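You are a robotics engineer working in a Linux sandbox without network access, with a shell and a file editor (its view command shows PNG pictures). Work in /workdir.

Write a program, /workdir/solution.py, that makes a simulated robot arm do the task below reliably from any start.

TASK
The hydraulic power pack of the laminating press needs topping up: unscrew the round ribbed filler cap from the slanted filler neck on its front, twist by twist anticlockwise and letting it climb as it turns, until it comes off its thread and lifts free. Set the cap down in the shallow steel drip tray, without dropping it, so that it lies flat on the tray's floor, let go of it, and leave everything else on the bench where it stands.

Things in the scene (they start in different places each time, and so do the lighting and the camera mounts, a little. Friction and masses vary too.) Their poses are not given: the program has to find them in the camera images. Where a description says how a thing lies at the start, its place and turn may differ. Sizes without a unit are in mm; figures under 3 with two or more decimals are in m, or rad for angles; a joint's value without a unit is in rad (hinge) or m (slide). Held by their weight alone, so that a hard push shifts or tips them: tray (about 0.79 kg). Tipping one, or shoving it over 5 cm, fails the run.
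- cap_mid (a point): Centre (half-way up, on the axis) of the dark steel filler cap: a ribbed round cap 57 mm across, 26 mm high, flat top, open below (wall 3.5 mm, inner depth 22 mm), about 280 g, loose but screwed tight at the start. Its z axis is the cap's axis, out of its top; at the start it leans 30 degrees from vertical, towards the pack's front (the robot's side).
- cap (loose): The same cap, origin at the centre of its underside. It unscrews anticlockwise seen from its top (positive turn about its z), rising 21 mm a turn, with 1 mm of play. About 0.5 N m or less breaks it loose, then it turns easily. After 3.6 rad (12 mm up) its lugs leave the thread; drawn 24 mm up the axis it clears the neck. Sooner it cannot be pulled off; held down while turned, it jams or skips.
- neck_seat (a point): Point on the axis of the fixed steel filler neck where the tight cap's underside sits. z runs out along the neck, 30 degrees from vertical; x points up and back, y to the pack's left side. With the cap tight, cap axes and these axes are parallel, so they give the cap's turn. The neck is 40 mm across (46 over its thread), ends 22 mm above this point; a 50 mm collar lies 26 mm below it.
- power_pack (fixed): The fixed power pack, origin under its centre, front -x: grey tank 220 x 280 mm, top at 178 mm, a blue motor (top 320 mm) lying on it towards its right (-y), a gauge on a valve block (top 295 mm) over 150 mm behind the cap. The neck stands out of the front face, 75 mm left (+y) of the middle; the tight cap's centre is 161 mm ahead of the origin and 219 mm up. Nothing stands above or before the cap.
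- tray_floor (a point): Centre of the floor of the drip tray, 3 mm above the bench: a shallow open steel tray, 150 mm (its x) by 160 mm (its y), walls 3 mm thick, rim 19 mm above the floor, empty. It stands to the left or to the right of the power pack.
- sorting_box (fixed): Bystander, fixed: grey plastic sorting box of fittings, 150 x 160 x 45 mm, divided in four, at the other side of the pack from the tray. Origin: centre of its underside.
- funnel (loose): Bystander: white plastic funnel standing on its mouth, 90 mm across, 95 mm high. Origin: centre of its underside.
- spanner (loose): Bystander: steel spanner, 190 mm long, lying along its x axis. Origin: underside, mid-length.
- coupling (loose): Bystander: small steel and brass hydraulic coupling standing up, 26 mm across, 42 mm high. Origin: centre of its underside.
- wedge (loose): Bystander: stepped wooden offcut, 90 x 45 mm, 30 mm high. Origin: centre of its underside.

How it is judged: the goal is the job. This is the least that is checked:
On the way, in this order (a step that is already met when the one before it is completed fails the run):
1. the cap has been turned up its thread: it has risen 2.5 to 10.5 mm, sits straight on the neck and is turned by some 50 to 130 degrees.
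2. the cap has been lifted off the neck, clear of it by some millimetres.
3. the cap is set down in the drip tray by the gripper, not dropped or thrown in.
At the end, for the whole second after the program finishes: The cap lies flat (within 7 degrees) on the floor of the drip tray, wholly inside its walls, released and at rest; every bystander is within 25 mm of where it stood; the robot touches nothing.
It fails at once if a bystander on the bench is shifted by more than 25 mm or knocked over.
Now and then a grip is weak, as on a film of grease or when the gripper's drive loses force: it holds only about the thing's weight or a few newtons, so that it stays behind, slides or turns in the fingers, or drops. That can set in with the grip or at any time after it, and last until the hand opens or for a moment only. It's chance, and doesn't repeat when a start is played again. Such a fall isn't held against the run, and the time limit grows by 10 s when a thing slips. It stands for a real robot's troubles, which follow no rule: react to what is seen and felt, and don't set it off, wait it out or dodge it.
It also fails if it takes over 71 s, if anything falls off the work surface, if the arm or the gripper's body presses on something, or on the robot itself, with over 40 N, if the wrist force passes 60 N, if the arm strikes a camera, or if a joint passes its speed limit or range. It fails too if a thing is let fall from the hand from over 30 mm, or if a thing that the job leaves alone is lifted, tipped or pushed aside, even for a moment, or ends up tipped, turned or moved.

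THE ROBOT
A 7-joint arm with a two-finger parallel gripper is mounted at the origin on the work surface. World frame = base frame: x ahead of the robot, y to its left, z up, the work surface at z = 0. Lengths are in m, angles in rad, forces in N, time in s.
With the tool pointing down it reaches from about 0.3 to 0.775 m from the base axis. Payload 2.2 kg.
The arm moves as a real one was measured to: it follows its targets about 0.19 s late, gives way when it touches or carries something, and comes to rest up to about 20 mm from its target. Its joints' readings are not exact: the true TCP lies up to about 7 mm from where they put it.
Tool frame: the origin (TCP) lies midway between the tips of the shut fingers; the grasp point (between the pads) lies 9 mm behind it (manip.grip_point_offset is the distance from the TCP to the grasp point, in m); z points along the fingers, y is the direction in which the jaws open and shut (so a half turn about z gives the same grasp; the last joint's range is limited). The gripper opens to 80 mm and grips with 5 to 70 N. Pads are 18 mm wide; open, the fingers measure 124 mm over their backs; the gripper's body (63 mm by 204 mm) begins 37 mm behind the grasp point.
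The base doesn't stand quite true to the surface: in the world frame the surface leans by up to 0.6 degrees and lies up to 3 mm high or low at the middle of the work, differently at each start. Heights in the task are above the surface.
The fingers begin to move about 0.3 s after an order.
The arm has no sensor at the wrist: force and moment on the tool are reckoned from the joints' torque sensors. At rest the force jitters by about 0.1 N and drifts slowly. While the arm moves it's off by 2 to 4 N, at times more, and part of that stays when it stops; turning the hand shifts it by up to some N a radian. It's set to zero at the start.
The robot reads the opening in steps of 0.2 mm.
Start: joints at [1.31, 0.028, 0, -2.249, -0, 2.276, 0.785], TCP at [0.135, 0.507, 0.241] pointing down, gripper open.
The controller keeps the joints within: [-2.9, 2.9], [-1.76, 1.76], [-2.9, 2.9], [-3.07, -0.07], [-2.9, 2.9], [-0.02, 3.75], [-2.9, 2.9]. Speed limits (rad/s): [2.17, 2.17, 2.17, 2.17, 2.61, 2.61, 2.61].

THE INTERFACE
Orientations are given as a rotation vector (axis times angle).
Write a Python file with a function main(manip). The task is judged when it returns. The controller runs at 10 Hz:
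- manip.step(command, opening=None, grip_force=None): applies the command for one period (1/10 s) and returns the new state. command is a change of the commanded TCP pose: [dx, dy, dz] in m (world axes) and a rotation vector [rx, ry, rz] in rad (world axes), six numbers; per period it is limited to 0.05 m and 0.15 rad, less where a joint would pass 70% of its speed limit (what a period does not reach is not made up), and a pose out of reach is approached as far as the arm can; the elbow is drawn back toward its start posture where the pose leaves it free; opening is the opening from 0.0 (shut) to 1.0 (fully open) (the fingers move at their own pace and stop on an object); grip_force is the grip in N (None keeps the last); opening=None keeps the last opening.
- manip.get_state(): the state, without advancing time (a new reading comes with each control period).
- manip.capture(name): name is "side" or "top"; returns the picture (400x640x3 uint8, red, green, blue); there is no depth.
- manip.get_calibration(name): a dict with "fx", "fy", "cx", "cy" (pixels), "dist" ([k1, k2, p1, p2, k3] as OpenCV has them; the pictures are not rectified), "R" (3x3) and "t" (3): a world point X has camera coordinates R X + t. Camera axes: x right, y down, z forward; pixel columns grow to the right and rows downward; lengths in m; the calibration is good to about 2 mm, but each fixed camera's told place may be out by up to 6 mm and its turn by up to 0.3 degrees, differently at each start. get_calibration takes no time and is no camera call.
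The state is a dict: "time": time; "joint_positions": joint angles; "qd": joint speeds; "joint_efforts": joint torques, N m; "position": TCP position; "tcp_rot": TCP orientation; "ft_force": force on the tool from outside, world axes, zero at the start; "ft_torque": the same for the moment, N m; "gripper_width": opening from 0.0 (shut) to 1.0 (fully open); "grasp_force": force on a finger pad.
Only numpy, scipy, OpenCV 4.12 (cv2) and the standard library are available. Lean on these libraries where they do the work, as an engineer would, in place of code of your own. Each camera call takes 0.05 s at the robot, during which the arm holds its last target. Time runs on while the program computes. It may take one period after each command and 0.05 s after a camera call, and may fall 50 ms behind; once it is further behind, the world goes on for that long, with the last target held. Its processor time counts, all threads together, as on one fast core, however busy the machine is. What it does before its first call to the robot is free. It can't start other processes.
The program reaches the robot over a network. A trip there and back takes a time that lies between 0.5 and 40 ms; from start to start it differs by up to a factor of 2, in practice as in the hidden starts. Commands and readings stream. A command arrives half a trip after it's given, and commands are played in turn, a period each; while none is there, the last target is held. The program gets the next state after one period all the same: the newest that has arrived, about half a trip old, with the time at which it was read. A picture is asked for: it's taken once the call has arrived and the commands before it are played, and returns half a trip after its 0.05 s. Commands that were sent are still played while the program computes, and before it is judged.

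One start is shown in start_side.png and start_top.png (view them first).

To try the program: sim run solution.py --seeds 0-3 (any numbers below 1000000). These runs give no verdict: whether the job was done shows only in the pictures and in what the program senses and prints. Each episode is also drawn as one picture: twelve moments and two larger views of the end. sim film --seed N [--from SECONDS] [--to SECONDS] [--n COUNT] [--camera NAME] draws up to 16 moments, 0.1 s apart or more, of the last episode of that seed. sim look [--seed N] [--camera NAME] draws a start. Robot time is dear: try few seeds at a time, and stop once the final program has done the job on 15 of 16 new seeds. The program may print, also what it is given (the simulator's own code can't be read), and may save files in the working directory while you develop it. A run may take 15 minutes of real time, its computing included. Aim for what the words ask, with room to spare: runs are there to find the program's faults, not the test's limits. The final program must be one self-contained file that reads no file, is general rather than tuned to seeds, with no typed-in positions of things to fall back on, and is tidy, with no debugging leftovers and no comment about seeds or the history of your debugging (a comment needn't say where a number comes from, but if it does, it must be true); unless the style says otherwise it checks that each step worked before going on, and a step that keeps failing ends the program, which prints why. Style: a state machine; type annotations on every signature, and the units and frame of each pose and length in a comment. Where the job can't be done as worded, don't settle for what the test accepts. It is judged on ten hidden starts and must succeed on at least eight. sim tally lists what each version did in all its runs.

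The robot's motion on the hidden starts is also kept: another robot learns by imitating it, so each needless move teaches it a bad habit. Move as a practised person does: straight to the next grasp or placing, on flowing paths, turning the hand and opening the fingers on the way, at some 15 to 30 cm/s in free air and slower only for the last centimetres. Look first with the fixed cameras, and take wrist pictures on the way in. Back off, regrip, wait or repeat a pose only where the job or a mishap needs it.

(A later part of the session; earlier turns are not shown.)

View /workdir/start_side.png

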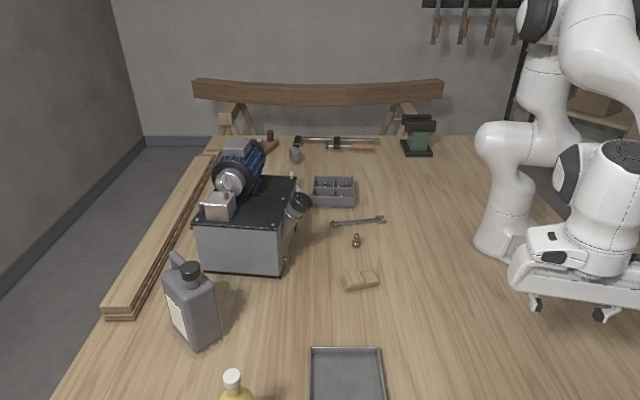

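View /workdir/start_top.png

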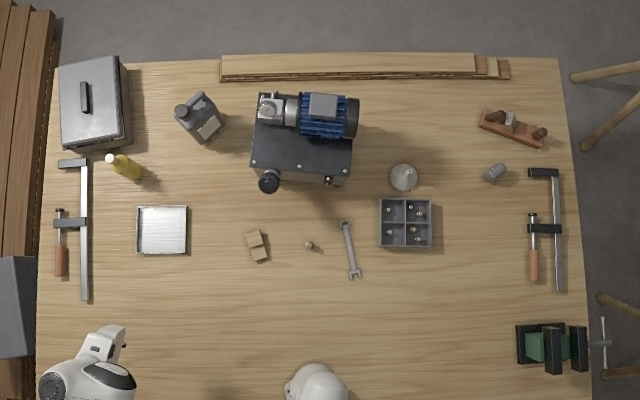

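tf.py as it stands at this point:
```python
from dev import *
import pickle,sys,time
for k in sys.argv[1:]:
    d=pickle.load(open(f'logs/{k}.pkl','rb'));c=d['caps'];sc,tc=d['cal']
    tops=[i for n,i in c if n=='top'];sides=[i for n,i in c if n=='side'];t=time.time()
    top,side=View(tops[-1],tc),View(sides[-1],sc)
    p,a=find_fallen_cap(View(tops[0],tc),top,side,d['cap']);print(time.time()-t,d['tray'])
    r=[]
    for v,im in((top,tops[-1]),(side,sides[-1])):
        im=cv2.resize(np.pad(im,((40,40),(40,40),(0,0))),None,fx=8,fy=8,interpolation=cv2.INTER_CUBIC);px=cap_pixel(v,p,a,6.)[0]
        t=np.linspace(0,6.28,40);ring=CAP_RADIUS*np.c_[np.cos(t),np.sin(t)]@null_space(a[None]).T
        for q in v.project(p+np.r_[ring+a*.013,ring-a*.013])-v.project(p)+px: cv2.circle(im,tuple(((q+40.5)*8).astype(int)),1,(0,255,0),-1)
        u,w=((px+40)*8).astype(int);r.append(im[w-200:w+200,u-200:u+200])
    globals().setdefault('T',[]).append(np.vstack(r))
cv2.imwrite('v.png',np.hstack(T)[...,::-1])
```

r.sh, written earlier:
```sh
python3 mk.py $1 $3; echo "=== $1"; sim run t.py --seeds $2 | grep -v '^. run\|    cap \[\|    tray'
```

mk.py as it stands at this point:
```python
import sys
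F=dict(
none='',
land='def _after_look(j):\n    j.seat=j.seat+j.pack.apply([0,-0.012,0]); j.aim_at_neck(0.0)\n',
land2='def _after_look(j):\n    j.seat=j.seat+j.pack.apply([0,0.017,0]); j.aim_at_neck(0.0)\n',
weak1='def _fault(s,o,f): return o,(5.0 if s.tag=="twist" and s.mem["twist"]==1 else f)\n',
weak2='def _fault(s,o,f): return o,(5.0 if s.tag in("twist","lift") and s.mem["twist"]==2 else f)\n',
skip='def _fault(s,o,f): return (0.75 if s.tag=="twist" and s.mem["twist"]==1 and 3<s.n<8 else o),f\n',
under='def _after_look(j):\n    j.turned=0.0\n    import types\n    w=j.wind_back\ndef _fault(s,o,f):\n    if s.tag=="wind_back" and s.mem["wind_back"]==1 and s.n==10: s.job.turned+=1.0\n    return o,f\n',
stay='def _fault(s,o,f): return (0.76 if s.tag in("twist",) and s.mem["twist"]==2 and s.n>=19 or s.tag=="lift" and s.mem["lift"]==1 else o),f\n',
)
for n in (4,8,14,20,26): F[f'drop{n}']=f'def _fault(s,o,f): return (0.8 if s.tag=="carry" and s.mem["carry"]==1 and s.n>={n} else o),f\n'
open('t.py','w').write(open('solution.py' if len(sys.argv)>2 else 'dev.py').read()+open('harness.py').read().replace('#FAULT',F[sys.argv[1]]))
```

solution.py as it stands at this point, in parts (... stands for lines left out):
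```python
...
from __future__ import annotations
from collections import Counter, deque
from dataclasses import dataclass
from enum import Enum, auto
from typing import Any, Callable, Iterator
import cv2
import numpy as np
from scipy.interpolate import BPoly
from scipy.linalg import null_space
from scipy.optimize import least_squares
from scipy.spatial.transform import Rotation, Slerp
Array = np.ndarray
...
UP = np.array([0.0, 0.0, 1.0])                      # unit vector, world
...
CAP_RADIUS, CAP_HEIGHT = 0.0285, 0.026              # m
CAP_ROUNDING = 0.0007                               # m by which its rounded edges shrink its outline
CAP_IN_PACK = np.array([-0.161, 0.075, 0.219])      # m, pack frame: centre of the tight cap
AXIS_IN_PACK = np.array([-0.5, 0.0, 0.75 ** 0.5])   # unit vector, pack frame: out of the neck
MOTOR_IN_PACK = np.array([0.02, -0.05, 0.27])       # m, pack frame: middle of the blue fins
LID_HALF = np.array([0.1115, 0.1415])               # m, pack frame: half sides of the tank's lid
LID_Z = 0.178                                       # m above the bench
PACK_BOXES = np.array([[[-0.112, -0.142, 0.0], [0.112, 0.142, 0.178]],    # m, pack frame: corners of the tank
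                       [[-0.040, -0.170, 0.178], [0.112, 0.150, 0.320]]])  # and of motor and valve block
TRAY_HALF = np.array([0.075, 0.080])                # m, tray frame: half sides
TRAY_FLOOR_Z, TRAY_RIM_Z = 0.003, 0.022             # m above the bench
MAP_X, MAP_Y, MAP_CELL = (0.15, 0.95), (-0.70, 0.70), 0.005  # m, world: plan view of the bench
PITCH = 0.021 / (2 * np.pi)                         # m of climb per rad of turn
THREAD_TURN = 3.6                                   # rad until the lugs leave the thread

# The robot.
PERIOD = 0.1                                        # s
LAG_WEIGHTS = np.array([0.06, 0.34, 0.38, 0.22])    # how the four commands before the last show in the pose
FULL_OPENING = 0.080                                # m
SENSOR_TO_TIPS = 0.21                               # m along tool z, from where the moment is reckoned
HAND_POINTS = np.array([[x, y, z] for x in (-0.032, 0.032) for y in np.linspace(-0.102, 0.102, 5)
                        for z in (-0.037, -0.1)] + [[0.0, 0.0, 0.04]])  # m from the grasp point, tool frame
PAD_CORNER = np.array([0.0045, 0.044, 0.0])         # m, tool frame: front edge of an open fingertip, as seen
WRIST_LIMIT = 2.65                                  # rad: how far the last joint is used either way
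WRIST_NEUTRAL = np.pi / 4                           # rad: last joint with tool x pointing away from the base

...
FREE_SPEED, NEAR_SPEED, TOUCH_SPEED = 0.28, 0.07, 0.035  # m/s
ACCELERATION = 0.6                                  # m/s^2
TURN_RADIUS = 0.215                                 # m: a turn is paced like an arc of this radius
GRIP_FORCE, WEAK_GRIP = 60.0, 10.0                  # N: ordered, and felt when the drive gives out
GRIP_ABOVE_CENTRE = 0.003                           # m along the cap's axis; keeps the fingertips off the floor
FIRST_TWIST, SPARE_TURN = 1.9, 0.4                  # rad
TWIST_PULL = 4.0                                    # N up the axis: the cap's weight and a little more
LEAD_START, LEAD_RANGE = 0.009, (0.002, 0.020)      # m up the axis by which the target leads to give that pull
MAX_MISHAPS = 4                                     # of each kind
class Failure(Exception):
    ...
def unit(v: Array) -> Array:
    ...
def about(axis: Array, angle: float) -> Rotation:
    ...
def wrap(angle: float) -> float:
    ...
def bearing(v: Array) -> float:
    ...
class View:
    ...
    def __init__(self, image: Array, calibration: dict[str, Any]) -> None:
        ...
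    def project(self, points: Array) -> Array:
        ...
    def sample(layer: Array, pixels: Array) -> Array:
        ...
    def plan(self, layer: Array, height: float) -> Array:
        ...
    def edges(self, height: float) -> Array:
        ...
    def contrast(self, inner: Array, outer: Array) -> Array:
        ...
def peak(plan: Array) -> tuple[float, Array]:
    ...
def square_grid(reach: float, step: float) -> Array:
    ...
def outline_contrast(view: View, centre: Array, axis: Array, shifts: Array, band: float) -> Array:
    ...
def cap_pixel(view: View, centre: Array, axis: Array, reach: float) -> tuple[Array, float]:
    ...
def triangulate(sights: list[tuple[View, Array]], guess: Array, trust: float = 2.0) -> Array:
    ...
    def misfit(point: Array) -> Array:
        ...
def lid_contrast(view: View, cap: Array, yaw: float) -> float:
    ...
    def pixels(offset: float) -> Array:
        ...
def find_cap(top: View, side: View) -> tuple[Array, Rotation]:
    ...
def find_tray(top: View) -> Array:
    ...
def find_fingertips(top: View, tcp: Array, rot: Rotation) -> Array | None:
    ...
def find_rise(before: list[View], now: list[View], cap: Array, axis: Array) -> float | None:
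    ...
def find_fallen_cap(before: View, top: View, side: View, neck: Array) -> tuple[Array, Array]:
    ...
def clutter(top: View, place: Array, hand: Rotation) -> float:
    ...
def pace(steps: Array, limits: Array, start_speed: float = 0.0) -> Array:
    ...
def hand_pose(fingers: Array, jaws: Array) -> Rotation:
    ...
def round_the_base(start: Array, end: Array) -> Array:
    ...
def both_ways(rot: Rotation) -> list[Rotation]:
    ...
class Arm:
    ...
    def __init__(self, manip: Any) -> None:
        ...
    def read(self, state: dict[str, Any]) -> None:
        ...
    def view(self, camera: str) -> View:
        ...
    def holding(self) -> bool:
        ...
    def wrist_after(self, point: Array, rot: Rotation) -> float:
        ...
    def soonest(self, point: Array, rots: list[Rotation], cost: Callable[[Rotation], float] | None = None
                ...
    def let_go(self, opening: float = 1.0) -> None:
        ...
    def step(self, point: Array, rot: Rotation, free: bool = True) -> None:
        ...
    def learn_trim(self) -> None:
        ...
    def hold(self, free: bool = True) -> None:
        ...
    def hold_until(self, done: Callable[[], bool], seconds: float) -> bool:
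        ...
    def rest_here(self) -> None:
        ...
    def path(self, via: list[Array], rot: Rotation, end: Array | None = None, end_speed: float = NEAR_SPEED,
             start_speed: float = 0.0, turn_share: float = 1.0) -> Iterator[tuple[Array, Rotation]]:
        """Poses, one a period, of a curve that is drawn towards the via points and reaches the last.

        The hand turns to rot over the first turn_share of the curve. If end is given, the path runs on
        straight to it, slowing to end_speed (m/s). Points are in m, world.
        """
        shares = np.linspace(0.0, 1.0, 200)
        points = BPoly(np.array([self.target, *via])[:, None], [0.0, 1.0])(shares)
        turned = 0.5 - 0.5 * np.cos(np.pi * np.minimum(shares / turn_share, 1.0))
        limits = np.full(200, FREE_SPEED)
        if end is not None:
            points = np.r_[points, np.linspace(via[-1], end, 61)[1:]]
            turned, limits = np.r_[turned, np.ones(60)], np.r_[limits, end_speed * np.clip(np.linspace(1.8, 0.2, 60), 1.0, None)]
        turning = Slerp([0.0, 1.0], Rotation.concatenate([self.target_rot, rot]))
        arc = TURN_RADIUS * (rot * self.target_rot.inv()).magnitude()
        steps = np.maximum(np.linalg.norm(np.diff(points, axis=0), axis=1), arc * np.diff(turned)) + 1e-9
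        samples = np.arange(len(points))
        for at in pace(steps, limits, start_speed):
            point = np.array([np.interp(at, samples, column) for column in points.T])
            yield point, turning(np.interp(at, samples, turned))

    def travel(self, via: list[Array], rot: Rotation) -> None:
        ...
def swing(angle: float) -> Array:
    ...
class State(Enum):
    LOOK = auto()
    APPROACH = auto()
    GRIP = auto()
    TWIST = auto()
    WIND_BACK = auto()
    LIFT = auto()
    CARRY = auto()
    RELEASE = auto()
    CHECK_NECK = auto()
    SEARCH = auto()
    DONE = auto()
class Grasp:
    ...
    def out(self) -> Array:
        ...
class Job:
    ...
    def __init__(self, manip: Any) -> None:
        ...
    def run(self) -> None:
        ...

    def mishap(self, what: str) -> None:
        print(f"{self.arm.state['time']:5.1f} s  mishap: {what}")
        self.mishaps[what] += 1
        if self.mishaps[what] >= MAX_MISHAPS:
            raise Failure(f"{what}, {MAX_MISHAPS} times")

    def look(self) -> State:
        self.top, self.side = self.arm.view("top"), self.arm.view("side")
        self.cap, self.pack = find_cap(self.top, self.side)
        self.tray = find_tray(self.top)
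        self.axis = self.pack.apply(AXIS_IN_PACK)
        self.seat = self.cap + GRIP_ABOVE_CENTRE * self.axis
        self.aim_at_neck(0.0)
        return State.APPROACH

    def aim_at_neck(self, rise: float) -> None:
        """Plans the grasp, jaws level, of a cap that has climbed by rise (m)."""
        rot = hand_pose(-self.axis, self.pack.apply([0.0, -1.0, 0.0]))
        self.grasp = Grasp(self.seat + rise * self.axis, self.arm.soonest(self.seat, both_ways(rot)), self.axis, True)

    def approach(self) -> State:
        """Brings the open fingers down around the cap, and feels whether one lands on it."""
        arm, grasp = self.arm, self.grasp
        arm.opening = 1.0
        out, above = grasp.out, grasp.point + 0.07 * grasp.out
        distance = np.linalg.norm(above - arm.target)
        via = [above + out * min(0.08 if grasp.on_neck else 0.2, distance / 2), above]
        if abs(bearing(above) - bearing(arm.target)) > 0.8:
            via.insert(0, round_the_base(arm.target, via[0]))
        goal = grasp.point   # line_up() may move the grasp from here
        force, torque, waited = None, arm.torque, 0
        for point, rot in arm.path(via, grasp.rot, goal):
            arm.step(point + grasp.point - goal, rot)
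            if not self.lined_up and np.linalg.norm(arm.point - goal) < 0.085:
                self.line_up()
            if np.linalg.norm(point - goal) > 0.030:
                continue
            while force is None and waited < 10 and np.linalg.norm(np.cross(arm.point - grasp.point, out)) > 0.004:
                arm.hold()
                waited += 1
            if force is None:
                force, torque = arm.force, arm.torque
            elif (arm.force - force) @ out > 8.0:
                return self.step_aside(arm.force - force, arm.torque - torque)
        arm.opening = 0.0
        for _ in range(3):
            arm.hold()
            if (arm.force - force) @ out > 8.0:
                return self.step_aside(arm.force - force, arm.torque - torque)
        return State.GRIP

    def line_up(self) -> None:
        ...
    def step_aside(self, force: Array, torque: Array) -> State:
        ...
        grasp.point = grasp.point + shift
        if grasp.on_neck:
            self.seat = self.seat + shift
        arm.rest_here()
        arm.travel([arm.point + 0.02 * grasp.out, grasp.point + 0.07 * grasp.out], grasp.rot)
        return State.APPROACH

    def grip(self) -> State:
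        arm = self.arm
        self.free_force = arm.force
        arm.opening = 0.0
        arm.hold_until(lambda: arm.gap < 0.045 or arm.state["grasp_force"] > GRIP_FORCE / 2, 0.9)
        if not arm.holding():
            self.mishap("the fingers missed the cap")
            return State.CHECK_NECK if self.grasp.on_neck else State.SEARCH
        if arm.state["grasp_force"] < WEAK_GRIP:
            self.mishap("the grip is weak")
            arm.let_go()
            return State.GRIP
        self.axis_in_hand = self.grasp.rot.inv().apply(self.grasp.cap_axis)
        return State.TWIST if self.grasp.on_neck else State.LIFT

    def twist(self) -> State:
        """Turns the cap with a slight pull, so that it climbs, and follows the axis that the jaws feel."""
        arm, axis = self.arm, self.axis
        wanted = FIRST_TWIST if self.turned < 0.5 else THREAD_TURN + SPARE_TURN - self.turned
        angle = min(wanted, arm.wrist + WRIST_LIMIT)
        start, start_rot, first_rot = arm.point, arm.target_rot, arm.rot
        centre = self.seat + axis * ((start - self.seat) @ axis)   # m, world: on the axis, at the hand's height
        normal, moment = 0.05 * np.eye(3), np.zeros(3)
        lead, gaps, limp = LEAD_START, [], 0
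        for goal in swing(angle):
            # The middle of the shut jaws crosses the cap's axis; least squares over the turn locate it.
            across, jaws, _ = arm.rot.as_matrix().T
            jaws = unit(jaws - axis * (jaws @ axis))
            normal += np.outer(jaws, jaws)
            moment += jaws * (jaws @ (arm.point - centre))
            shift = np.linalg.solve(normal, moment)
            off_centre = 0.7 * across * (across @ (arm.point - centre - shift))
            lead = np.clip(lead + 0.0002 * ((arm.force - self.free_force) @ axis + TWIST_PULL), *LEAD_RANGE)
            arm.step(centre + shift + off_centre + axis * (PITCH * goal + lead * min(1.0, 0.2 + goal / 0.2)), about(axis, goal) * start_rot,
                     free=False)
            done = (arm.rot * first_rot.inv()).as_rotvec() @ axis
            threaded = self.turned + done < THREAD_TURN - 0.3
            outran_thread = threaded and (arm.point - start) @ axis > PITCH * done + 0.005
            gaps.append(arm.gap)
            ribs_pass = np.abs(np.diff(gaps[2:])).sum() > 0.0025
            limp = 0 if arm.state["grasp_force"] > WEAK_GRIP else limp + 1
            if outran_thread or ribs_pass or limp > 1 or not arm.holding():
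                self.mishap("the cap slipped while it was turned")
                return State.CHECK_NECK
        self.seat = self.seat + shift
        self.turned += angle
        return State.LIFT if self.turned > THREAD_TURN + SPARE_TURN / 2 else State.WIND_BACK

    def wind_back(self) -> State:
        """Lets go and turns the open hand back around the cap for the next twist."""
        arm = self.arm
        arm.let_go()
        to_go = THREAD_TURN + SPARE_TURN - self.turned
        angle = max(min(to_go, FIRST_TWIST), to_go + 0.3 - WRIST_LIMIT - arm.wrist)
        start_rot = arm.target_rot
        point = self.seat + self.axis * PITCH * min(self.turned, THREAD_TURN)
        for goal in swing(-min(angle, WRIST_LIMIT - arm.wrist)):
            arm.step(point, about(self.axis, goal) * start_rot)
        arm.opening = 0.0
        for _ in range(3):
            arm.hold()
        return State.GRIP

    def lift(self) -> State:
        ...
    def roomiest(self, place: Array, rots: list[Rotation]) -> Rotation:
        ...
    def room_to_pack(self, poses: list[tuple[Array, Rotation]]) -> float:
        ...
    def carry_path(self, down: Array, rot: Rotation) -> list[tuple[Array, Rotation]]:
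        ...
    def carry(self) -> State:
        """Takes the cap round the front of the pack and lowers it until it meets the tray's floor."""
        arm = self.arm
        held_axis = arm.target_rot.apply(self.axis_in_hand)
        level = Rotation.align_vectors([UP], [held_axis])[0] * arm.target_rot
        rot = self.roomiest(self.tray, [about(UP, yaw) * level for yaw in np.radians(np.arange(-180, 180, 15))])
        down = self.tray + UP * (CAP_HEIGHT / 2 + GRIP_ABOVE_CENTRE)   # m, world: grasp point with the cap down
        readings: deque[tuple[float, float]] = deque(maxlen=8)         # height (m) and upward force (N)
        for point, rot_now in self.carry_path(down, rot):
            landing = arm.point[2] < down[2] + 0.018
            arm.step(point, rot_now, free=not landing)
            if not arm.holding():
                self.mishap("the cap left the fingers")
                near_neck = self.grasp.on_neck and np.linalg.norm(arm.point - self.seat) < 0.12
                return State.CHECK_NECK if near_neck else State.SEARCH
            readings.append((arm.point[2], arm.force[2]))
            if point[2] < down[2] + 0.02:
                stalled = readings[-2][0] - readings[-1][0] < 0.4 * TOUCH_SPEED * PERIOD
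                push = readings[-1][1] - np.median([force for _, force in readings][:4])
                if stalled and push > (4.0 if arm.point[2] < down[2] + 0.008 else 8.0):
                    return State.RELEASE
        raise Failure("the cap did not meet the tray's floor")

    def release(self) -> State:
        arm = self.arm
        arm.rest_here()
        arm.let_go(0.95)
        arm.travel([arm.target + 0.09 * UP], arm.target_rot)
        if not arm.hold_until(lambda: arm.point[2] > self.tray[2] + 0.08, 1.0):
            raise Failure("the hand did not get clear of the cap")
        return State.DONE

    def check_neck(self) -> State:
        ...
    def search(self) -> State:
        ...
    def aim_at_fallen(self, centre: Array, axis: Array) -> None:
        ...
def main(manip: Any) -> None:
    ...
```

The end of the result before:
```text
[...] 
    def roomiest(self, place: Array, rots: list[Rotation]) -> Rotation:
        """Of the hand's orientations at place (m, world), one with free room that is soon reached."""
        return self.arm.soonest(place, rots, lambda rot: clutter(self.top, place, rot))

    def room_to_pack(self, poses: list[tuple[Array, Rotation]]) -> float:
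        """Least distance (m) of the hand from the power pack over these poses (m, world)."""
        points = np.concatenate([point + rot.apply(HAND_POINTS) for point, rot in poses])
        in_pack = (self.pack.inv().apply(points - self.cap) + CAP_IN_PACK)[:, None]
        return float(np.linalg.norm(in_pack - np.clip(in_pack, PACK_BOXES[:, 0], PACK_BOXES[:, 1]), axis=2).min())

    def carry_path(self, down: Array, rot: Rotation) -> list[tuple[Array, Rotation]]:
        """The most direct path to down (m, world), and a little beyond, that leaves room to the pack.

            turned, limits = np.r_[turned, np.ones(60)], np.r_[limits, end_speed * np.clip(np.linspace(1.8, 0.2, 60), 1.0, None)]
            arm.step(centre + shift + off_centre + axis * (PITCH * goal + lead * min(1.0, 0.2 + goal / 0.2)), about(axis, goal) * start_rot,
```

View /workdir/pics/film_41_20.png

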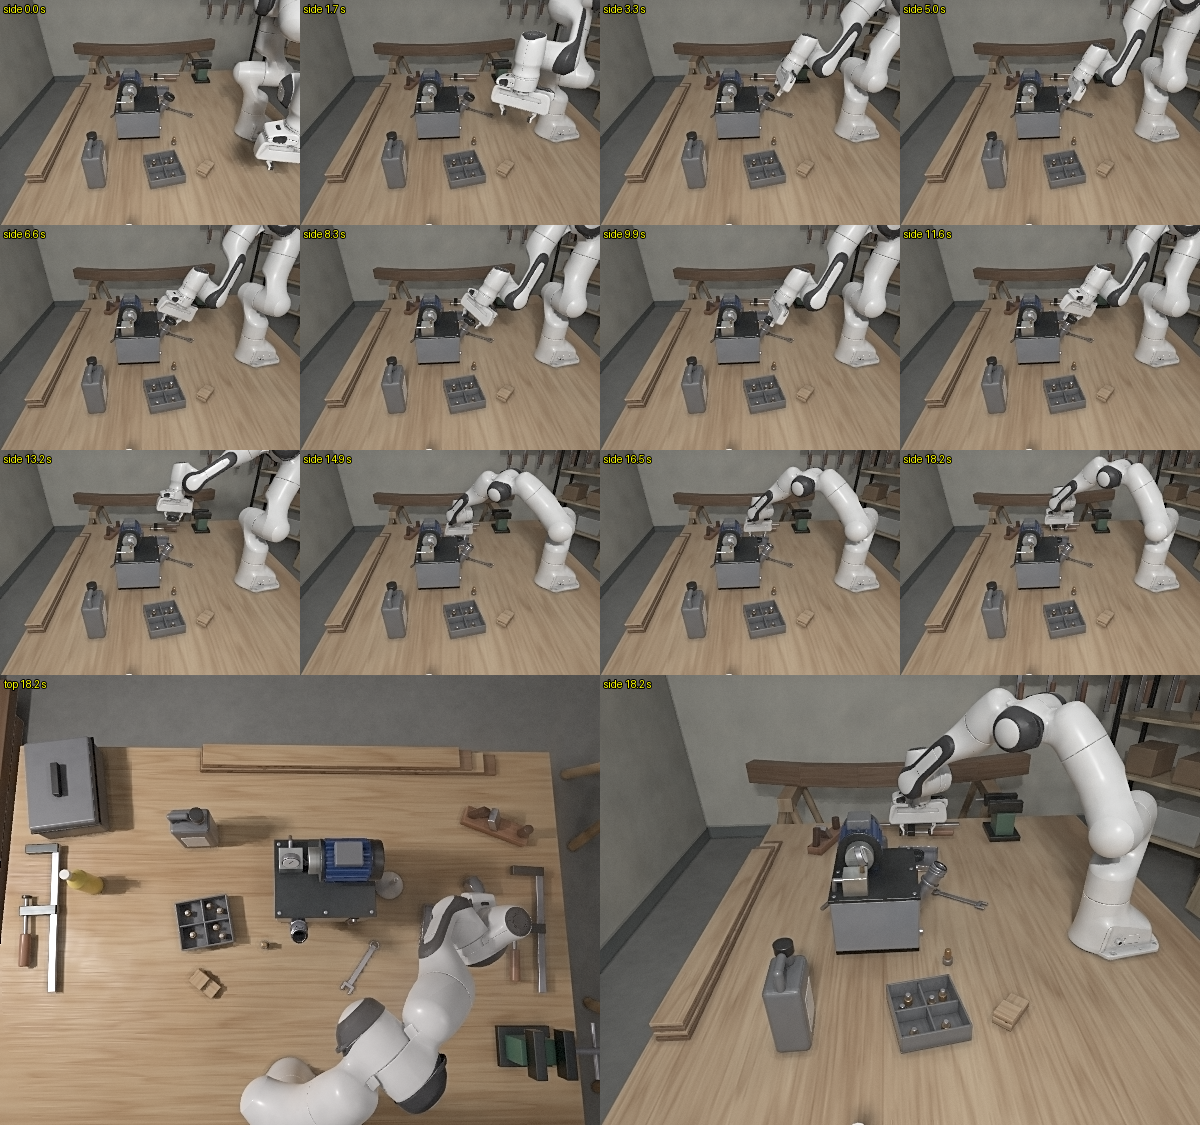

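```bash
cd /workdir; python3 - <<'E'
s=open('dev.py').read()
def rep(a,b):
    global s
    assert s.count(a)==1,a
    s=s.replace(a,b)
rep('''        rot = hand_pose(-self.axis, self.pack.apply([0.0, -1.0, 0.0]))
        self.grasp = Grasp(self.seat + rise * self.axis, self.arm.soonest(self.seat, both_ways(rot)), self.axis, True)
''','''        usual, reversed_ = both_ways(hand_pose(-self.axis, self.pack.apply([0.0, -1.0, 0.0])))
        rot = usual if abs(self.arm.wrist_after(self.seat, usual)) < WRIST_LIMIT else reversed_
        self.grasp = Grasp(self.seat + rise * self.axis, rot, self.axis, True)
''')
rep('''            turned, limits = np.r_[turned, np.ones(60)], np.r_[limits, end_speed * np.clip(np.linspace(1.8, 0.2, 60), 1.0, None)]
''','''            turned = np.r_[turned, np.ones(60)]
            limits = np.r_[limits, end_speed * np.linspace(1.8, 1.0, 30), np.full(30, end_speed)]
''')
rep('''            arm.step(centre + shift + off_centre + axis * (PITCH * goal + lead * min(1.0, 0.2 + goal / 0.2)), about(axis, goal) * start_rot,
                     free=False)
''','''            climb = PITCH * goal + lead * min(1.0, 0.2 + goal / 0.2)   # m; the pull is eased in
            arm.step(centre + shift + off_centre + axis * climb, about(axis, goal) * start_rot, free=False)
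''')
rep('''            across, jaws, _ = arm.rot''','''            across, jaws, _ = arm.rot''')
rep('''            done = (arm.rot''','''            # A slipping hand rises faster than the thread, feels the ribs pass, or loses its squeeze.
            done = (arm.rot''')
rep('''            shift = np.linalg.solve(normal, moment)
''','''            shift = np.linalg.solve(normal, moment)                # m, world
''')
rep('''                    return State.RELEASE
        raise Failure("the cap did not meet the tray's floor")
''','''                    return self.touched_down(down)
        raise Failure("the cap did not meet the tray's floor")

    def touched_down(self, down: Array) -> State:
        """Checks that the cap has come to rest well inside the tray; down (m, world) is where it was bound."""
        miss = self.arm.point - down
        aside = np.linalg.norm(miss[:2])
        print(f"touched down {aside * 1000:.0f} mm from the tray's centre, {miss[2] * 1000:+.0f} mm in height")
        if aside < TRAY_HALF.min() - CAP_RADIUS - 0.012:
            return State.RELEASE
        self.mishap("the cap came down off the tray's centre")
        self.grasp.on_neck = False
        return State.CARRY
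''')
rep('''    def grip(self) -> State:
''','''    def grip(self) -> State:
        """Shuts the fingers and checks that they squeeze something as wide as the cap."""
''')
rep('''    def release(self) -> State:
''','''    def release(self) -> State:
        """Lets go of the cap and draws the hand clear."""
''')
rep('''    def look(self) -> State:
''','''    def look(self) -> State:
        """Finds cap, pack and tray with the fixed cameras."""
''')
rep("        goal = grasp.point   # line_up() may move the grasp from here","        goal = grasp.point   # m, world; line_up() may move the grasp from here")
rep("            while force is None and waited","            # Just above the cap: be centred before passing its top, and feel for contact from here on.\n            while force is None and waited")
rep("        arm.opening = 0.0\n        for _ in range(3):\n            arm.hold()\n            if","        arm.opening = 0.0   # the fingers start late, just as the arm settles\n        for _ in range(3):\n            arm.hold()\n            if")
rep("        point = self.seat + self.axis * PITCH * min(self.turned, THREAD_TURN)\n","        point = self.seat + self.axis * PITCH * min(self.turned, THREAD_TURN)   # m, world\n")
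rep("# m along tool z, from where the moment is reckoned","# m along tool z: lever of a fingertip force in the moment reading")
open('dev.py','w').write(s)
E
grep -v '# DEBUG' dev.py > solution.py; awk 'length>120' solution.py; sed -n '/def carry_path/,$p' solution.py; sim run solution.py --seeds 100-107 | grep -v 'printed\|  LOOK\|APPROACH\|WIND\|LIFT\|GRIP\|TWIST\|CARRY\|RELEASE'
```

```text
    def carry_path(self, down: Array, rot: Rotation) -> list[tuple[Array, Rotation]]:
        """The most direct path to down (m, world), and a little beyond, that leaves room to the pack.

        The hand comes upright early: that moves the wrist outwards, and the arm swings without winding up.
        """
        start, front = self.arm.target, self.pack.apply([-1.0, 0.0, 0.0])
        height = min(0.22, down[2] + 0.04 + np.linalg.norm((down - start)[:2]))
        rising = start + 0.03 * self.axis if self.grasp.on_neck else np.r_[start[:2], max(height, start[2])]
        middle = np.r_[0.35 * rising[:2] + 0.65 * down[:2], max(rising[2], height)]
        for bow in (0.0, 0.04, 0.08, 0.12, 0.16, 0.2):
            via = [rising, middle + bow * (front + 0.5 * UP), np.r_[down[:2], height + 0.7 * bow], down + 0.028 * UP]
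            poses = list(self.arm.path(via, rot, down - 0.035 * UP, TOUCH_SPEED, NEAR_SPEED, 0.6))
            if self.room_to_pack(poses[::2]) > min(0.035, self.room_to_pack([poses[0], poses[-1]]) - 0.005):
                break
        return poses

    def carry(self) -> State:
        """Takes the cap round the front of the pack and lowers it until it meets the tray's floor."""
        arm = self.arm
        held_axis = arm.target_rot.apply(self.axis_in_hand)
        level = Rotation.align_vectors([UP], [held_axis])[0] * arm.target_rot
        rot = self.roomiest(self.tray, [about(UP, yaw) * level for yaw in np.radians(np.arange(-180, 180, 15))])
        down = self.tray + UP * (CAP_HEIGHT / 2 + GRIP_ABOVE_CENTRE)   # m, world: grasp point with the cap down
        readings: deque[tuple[float, float]] = deque(maxlen=8)         # height (m) and upward force (N)
        for point, rot_now in self.carry_path(down, rot):
            landing = arm.point[2] < down[2] + 0.018
            arm.step(point, rot_now, free=not landing)
            if not arm.holding():
                self.mishap("the cap left the fingers")
                near_neck = self.grasp.on_neck and np.linalg.norm(arm.point - self.seat) < 0.12
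                return State.CHECK_NECK if near_neck else State.SEARCH
            readings.append((arm.point[2], arm.force[2]))
            if point[2] < down[2] + 0.02:
                stalled = readings[-2][0] - readings[-1][0] < 0.4 * TOUCH_SPEED * PERIOD
                push = readings[-1][1] - np.median([force for _, force in readings][:4])
                if stalled and push > (4.0 if arm.point[2] < down[2] + 0.008 else 8.0):
                    return self.touched_down(down)
        raise Failure("the cap did not meet the tray's floor")

    def touched_down(self, down: Array) -> State:
        """Checks that the cap has come to rest well inside the tray; down (m, world) is where it was bound."""
        miss = self.arm.point - down
        aside = np.linalg.norm(miss[:2])
        print(f"touched down {aside * 1000:.0f} mm from the tray's centre, {miss[2] * 1000:+.0f} mm in height")
        if aside < TRAY_HALF.min() - CAP_RADIUS - 0.012:
            return State.RELEASE
        self.mishap("the cap came down off the tray's centre")
        self.grasp.on_neck = False
        return State.CARRY

    def release(self) -> State:
        """Lets go of the cap and draws the hand clear."""
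        arm = self.arm
        arm.rest_here()
        arm.let_go(0.95)
        arm.travel([arm.target + 0.09 * UP], arm.target_rot)
        if not arm.hold_until(lambda: arm.point[2] > self.tray[2] + 0.08, 1.0):
            raise Failure("the hand did not get clear of the cap")
        return State.DONE

    def check_neck(self) -> State:
        """After a slip: lets go, draws back and looks how far the cap has really climbed."""
        arm = self.arm
        arm.opening = 1.0
        if arm.holding():
            arm.rest_here()
            arm.let_go()
        self.aim_at_neck(0.0)
        arm.travel([self.seat + 0.10 * self.axis], self.grasp.rot)
        arm.hold()
        rise = find_rise([self.top, self.side], [arm.view("top"), arm.view("side")], self.cap, self.axis)
        if rise is None:
            return State.SEARCH
        self.turned = float(np.clip(rise / PITCH - 0.4, 0.0, THREAD_TURN - 0.6))
        self.aim_at_neck(rise)
        return State.APPROACH

    def search(self) -> State:
        """After a fall: takes the arm out of the cameras' way and looks where the cap lies."""
        arm = self.arm
        arm.opening = 1.0
        if arm.point[2] < 0.06:
            arm.rest_here()
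            arm.let_go()
        home, home_rot = self.home
        raised = np.r_[arm.target[:2], 0.32]
        via = [raised, raised, round_the_base(raised, np.r_[home[:2], 0.32]), home]
        arm.travel(via, arm.soonest(home, both_ways(home_rot)))
        for _ in range(3):
            arm.hold()
        self.aim_at_fallen(*find_fallen_cap(self.top, arm.view("top"), arm.view("side"), self.cap))
        return State.APPROACH

    def aim_at_fallen(self, centre: Array, axis: Array) -> None:
        """Plans the grasp of a cap that lies with this centre (m, world, as seen) and axis."""
        in_pack = self.pack.inv().apply(centre - self.cap) + CAP_IN_PACK
        beyond_tank = np.abs(in_pack[:2]) - LID_HALF
        if not 0.28 < np.linalg.norm(centre[:2]) < 0.77 or beyond_tank.max() < 0.0:
            raise Failure("the cap fell out of reach")
        lean = np.arccos(axis[2])
        if lean > 0.1:
            # The hand leans with the cap, part of the way; the rest is taken out when it is set down.
            if lean > 1.5 and axis[:2] @ centre[:2] > 0.0:
                axis = -axis
            jaws = unit(np.cross(UP, axis))
            axis = about(jaws, min(lean, 1.2)).apply(UP)
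            rots = both_ways(hand_pose(-about(jaws, min(lean, 0.7)).apply(UP), jaws))
        elif in_pack[0] < 0.0 and beyond_tank[0] < 0.13 and beyond_tank[1] < 0.02:
            # Close before the tank the hand leans like the neck, to keep clear of both.
            rots = both_ways(hand_pose(-self.axis, self.pack.apply([0.0, -1.0, 0.0])))
        else:
            rots = [about(UP, yaw) * self.home[1] for yaw in np.radians(np.arange(-180, 180, 15))]
        felt = self.seat - self.cap - GRIP_ABOVE_CENTRE * self.axis   # m, world: joints' reading less cameras'
        point = centre + felt * [1.0, 1.0, 0.0] + GRIP_ABOVE_CENTRE * UP
        self.grasp = Grasp(point, self.roomiest(centre, rots), axis, False)


def main(manip: Any) -> None:
    try:
        Job(manip).run()
    except Failure as failure:
        print(f"Stopped: {failure}")
    else:
        print("The cap is set down in the drip tray.")
seed 100: ran (18.34 s, 0.13 s of it while the program computed)
  peaks (forces smoothed over 0.04 s; joint_speed as a share of its limit): {'wrist_N': 5.72, 'joint_speed': 0.5}
    touched down 2 mm from the tray's centre, +1 mm in height
    The cap is set down in the drip tray.
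seed 101: ran (17.81 s, 0.21 s of it while the program computed)
  peaks (forces smoothed over 0.04 s; joint_speed as a share of its limit): {'wrist_N': 11.96, 'joint_speed': 0.44}
    touched down 3 mm from the tray's centre, +1 mm in height
    The cap is set down in the drip tray.
seed 102: ran (17.33 s, 0.22 s of it while the program computed)
  peaks (forces smoothed over 0.04 s; joint_speed as a share of its limit): {'wrist_N': 8.92, 'joint_speed': 0.56}
    touched down 2 mm from the tray's centre, +5 mm in height
    The cap is set down in the drip tray.
seed 103: ran (17.41 s, 0.2 s of it while the program computed)
  peaks (forces smoothed over 0.04 s; joint_speed as a share of its limit): {'wrist_N': 7.77, 'joint_speed': 0.45}
    touched down 2 mm from the tray's centre, -0 mm in height
    The cap is set down in the drip tray.
seed 104: ran (18.2 s, 0.1 s of it while the program computed)
  peaks (forces smoothed over 0.04 s; joint_speed as a share of its limit): {'wrist_N': 8.87, 'joint_speed': 0.5}
    touched down 2 mm from the tray's centre, -1 mm in height
    The cap is set down in the drip tray.
seed 105: ran (17.74 s, 0.23 s of it while the program computed)
  peaks (forces smoothed over 0.04 s; joint_speed as a share of its limit): {'wrist_N': 9.06, 'joint_speed': 0.5}
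    touched down 2 mm from the tray's centre, +4 mm in height
    The cap is set down in the drip tray.
seed 106: ran (18.37 s, 0.17 s of it while the program computed)
  peaks (forces smoothed over 0.04 s; joint_speed as a share of its limit): {'wrist_N': 8.14, 'joint_speed': 0.49}
    touched down 2 mm from the tray's centre, -1 mm in height
    The cap is set down in the drip tray.
seed 107: ran (17.93 s, 0.24 s of it while the program computed)
  peaks (forces smoothed over 0.04 s; joint_speed as a share of its limit): {'wrist_N': 8.08, 'joint_speed': 0.48}
    touched down 2 mm from the tray's centre, -0 mm in height
    The cap is set down in the drip tray.
seed 100 drawn, picture: /workdir/pics/film_49_100.png
seed 101 drawn, picture: /workdir/pics/film_49_101.png
seed 102 drawn, picture: /workdir/pics/film_49_102.png
seed 103 drawn, picture: /workdir/pics/film_49_103.png
seed 104 drawn, picture: /workdir/pics/film_49_104.png
seed 105 drawn, picture: /workdir/pics/film_49_105.png
seed 106 drawn, picture: /workdir/pics/film_49_106.png
seed 107 drawn, picture: /workdir/pics/film_49_107.png
8 run
```

```bash
cd /workdir; sed -i 's/for n in (4,8,14,20,26)/for n in (1,4,8,14,18,24)/' mk.py; for a in "drop1 30" "drop18 31" "drop24 32" "drop8 33"; do sh r.sh $a | grep -v 'printed\|LOOK\|WIND\|seat\|aim\|tips\|TWIST'; done
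```

```bash
cd /workdir; cat > mont.py <<'E'
import cv2,sys,numpy as np
T=[]
for f in sys.argv[1:]:
    im=cv2.imread(f)[675:];im=np.hstack([im[60:380,40:560],im[130:450,760:1130]]);cv2.putText(im,f[5:-4],(5,20),0,.6,(0,255,255),2);T.append(im)
if len(T)%2:T.append(T[0]*0)
cv2.imwrite('v.png',np.vstack([np.hstack(T[i:i+2]) for i in range(0,len(T),2)]))
E
python3 mont.py pics/film_49_10?.png
```

View /workdir/v.png

```text
=== drop1
seed 30: ran (19.58 s, 0.12 s of it while the program computed)
  peaks (forces smoothed over 0.04 s; joint_speed as a share of its limit): {'wrist_N': 6.25, 'joint_speed': 0.48}
      0.0 s  APPROACH
      4.3 s  GRIP
      9.3 s  GRIP
     11.7 s  LIFT
     12.2 s  CARRY
     12.7 s  mishap: the cap left the fingers
       down [ 19.6 442.8 284.3] q7 -1.23 tilt 24.5
     12.7 s  CHECK_NECK
    rise [[0.22 0.2  0.19 0.17 0.16 0.14 0.12 0.1  0.08 0.06 0.05 0.04 0.02 0.02
      0.01]
     [0.29 0.22 0.17 0.16 0.16 0.17 0.17 0.15 0.13 0.13 0.13 0.11 0.1  0.11
      0.1 ]]
     14.8 s  SEARCH
    Stopped the cap fell and is not to be seen
    key 3925 [0.512 0.011 0.219] 0.06 [ 0.455 -0.47   0.003]
seed 30 drawn, picture: /workdir/pics/film_50_30.png
=== drop18
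seed 31: ran (26.56 s, 0.23 s of it while the program computed)
  peaks (forces smoothed over 0.04 s; joint_speed as a share of its limit): {'wrist_N': 23.83, 'joint_speed': 0.71}
      0.0 s  APPROACH
      4.4 s  GRIP
      9.4 s  GRIP
     11.8 s  LIFT
     12.3 s  CARRY
     14.5 s  mishap: the cap left the fingers
       down [ -4.1 -10.1  79.8] q7 -0.3 tilt 0.4
     14.5 s  SEARCH
    fallen [0.422 0.418 0.027] [0.422 0.417 0.019] [0. 1. 0.] [0.5, 0.74] 0.76
     17.4 s  APPROACH
     21.0 s  GRIP
     21.3 s  LIFT
     22.1 s  CARRY
    touched down 6 mm from the tray's centre, +28 mm in height
       down [ 5.7  0.5 44.1] q7 -0.1 tilt 23.3
     23.9 s  RELEASE
    key 41653 [ 0.48  -0.032  0.22 ] -0.01 [0.475 0.39  0.003]
seed 31 drawn, picture: /workdir/pics/film_51_31.png
=== drop24
seed 32: ran (29.25 s, 0.42 s of it while the program computed)
  peaks (forces smoothed over 0.04 s; joint_speed as a share of its limit): {'wrist_N': 9.41, 'joint_speed': 0.5}
      0.0 s  APPROACH
      3.9 s  GRIP
      8.9 s  GRIP
     11.3 s  LIFT
     11.8 s  CARRY
     14.6 s  mishap: the cap left the fingers
       down [ 1.5  4.  35.3] q7 -1.69 tilt 0.8
     14.6 s  SEARCH
    fallen [ 0.418 -0.245  0.014] [ 0.419 -0.242  0.018] [0. 0. 1.] [0.66, 0.52] 0.7
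     19.1 s  APPROACH
     24.3 s  GRIP
     24.6 s  LIFT
     25.3 s  CARRY
    touched down 1 mm from the tray's centre, -1 mm in height
       down [ 0.3 -0.9 14.5] q7 -1.46 tilt 0.2
     26.6 s  RELEASE
    key 2304 [0.54  0.183 0.22 ] -0.1 [ 0.425 -0.26   0.003]
seed 32 drawn, picture: /workdir/pics/film_52_32.png
=== drop8
seed 33: ran (25.42 s, 0.28 s of it while the program computed)
  peaks (forces smoothed over 0.04 s; joint_speed as a share of its limit): {'wrist_N': 6.62, 'joint_speed': 0.52}
      0.0 s  APPROACH
      4.4 s  GRIP
      9.4 s  GRIP
     11.8 s  LIFT
     12.3 s  CARRY
     13.5 s  mishap: the cap left the fingers
       down [  37.9 -219.9  280. ] q7 -0.19 tilt 5.4
     13.5 s  SEARCH
    fallen [0.431 0.306 0.013] [0.431 0.305 0.01 ] [0. 0. 1.] [0.58, 0.67] 0.82
     15.8 s  APPROACH
     19.3 s  GRIP
     19.6 s  LIFT
     20.3 s  CARRY
    touched down 1 mm from the tray's centre, -1 mm in height
       down [-0.1  1.1 14.6] q7 0.32 tilt 0.2
     22.8 s  RELEASE
    key 12974 [0.544 0.008 0.218] -0.15 [0.41  0.455 0.003]
seed 33 drawn, picture: /workdir/pics/film_53_33.png
```

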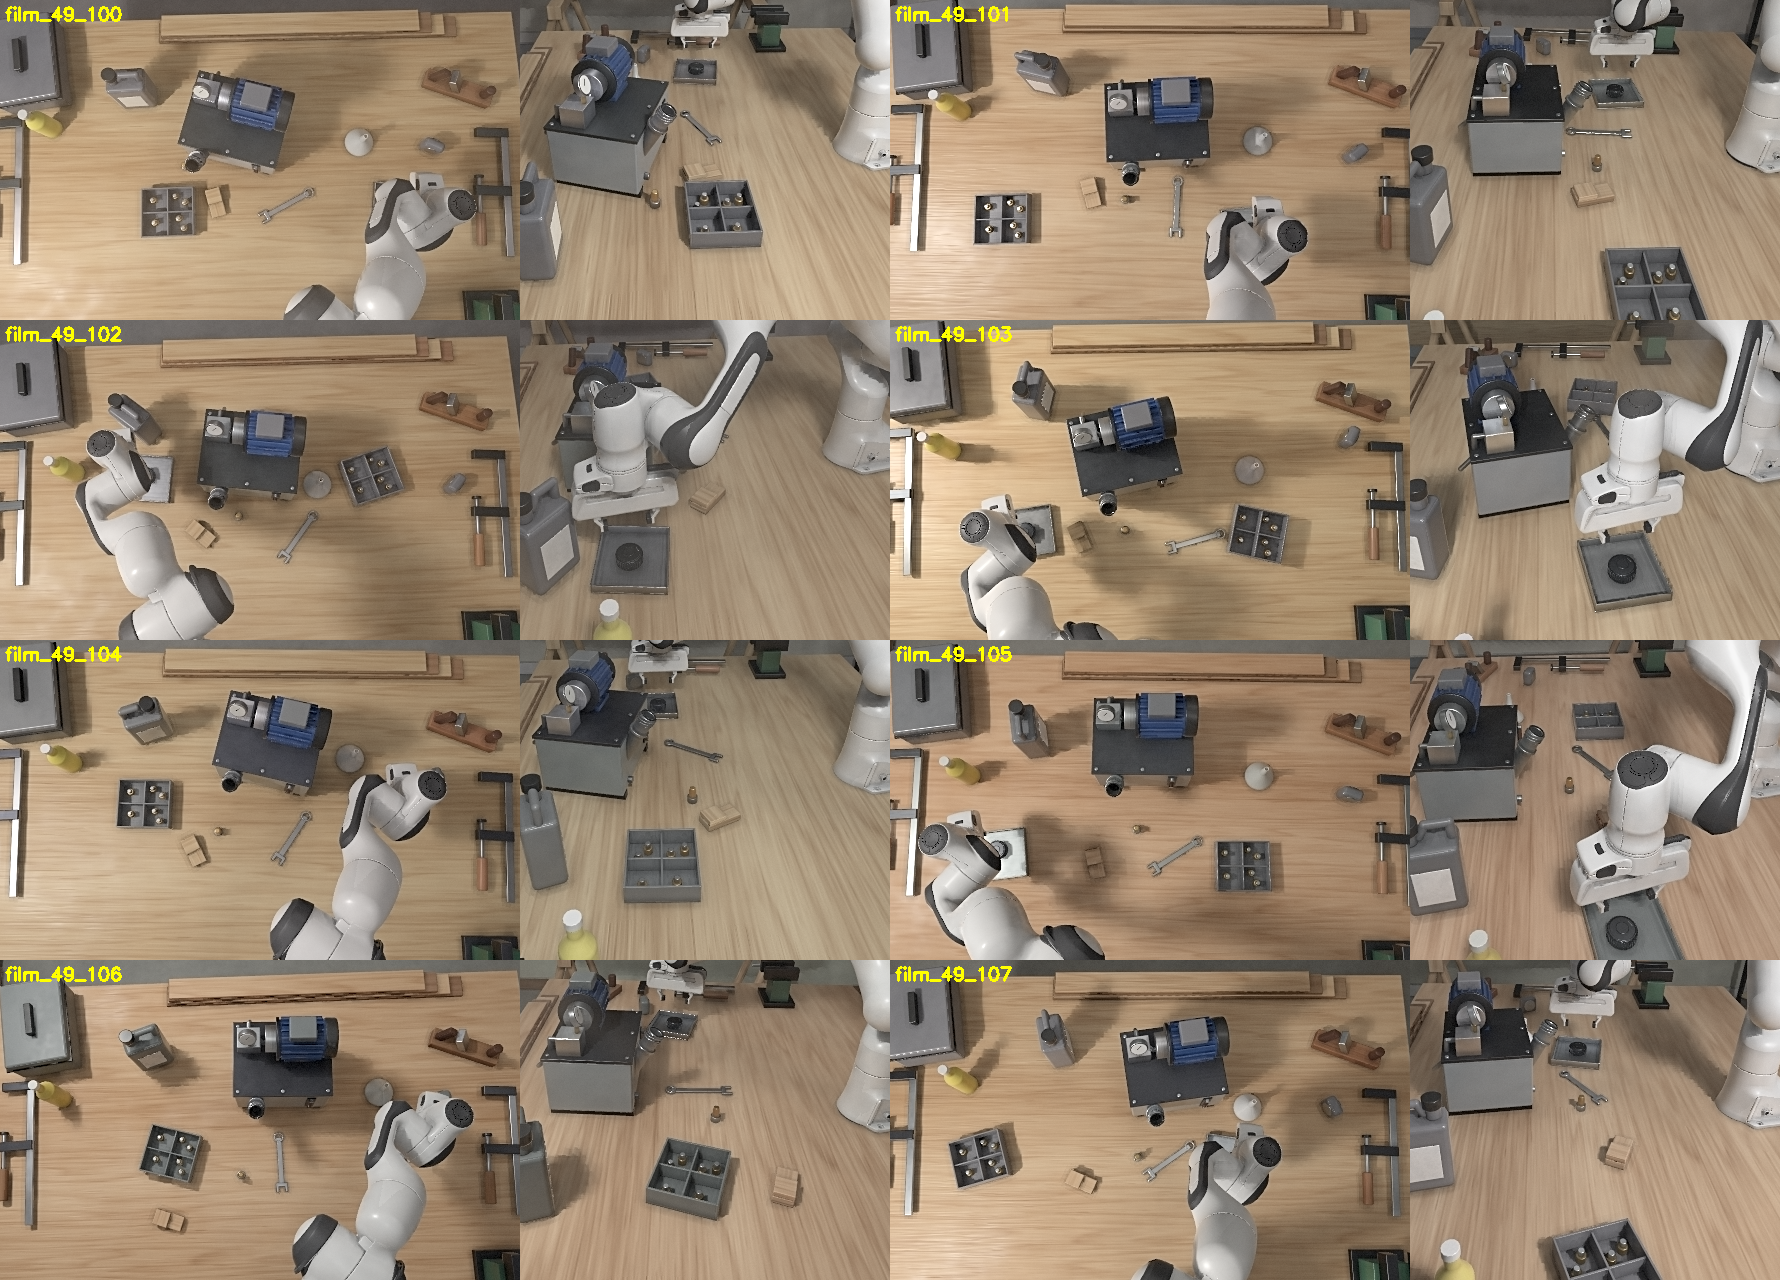

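View /workdir/pics/film_50_30.png

View /workdir/pics/film_51_31.png

```bash
cd /workdir; python3 tf.py 41653; cp v.png v2.png; sim film --seed 30 --from 12.4 --to 17 --n 16 --camera top
```

View /workdir/v2.png

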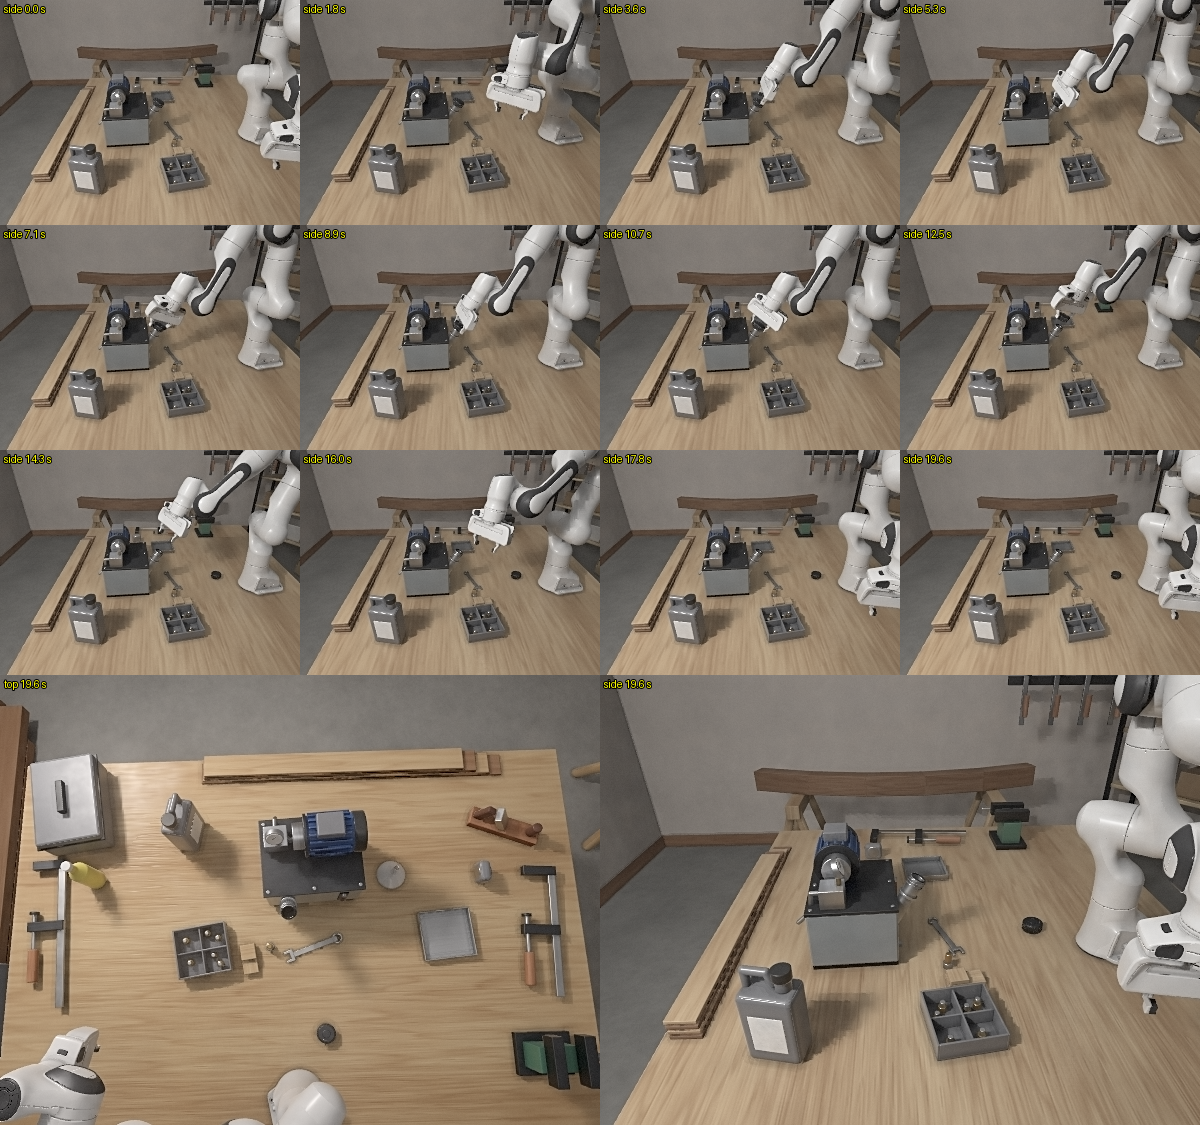

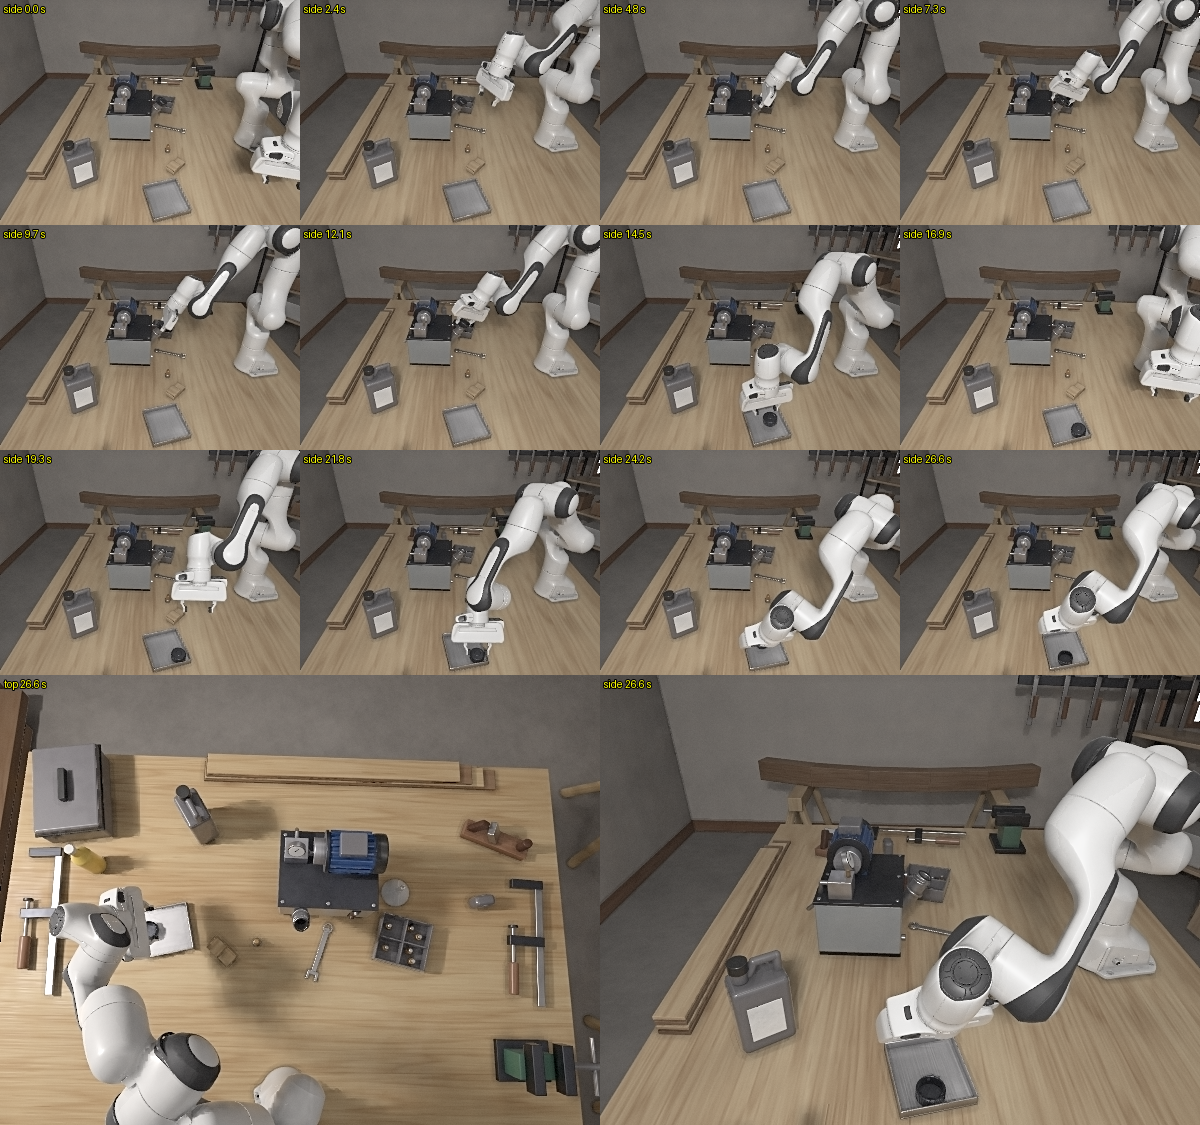

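```text
fallen [0.422 0.418 0.027] [0.422 0.417 0.019] [0. 1. 0.] [0.5, 0.74] 0.76
0.48035454750061035 [0.475 0.39  0.003]
picture: /workdir/pics/part_0_30.png
```

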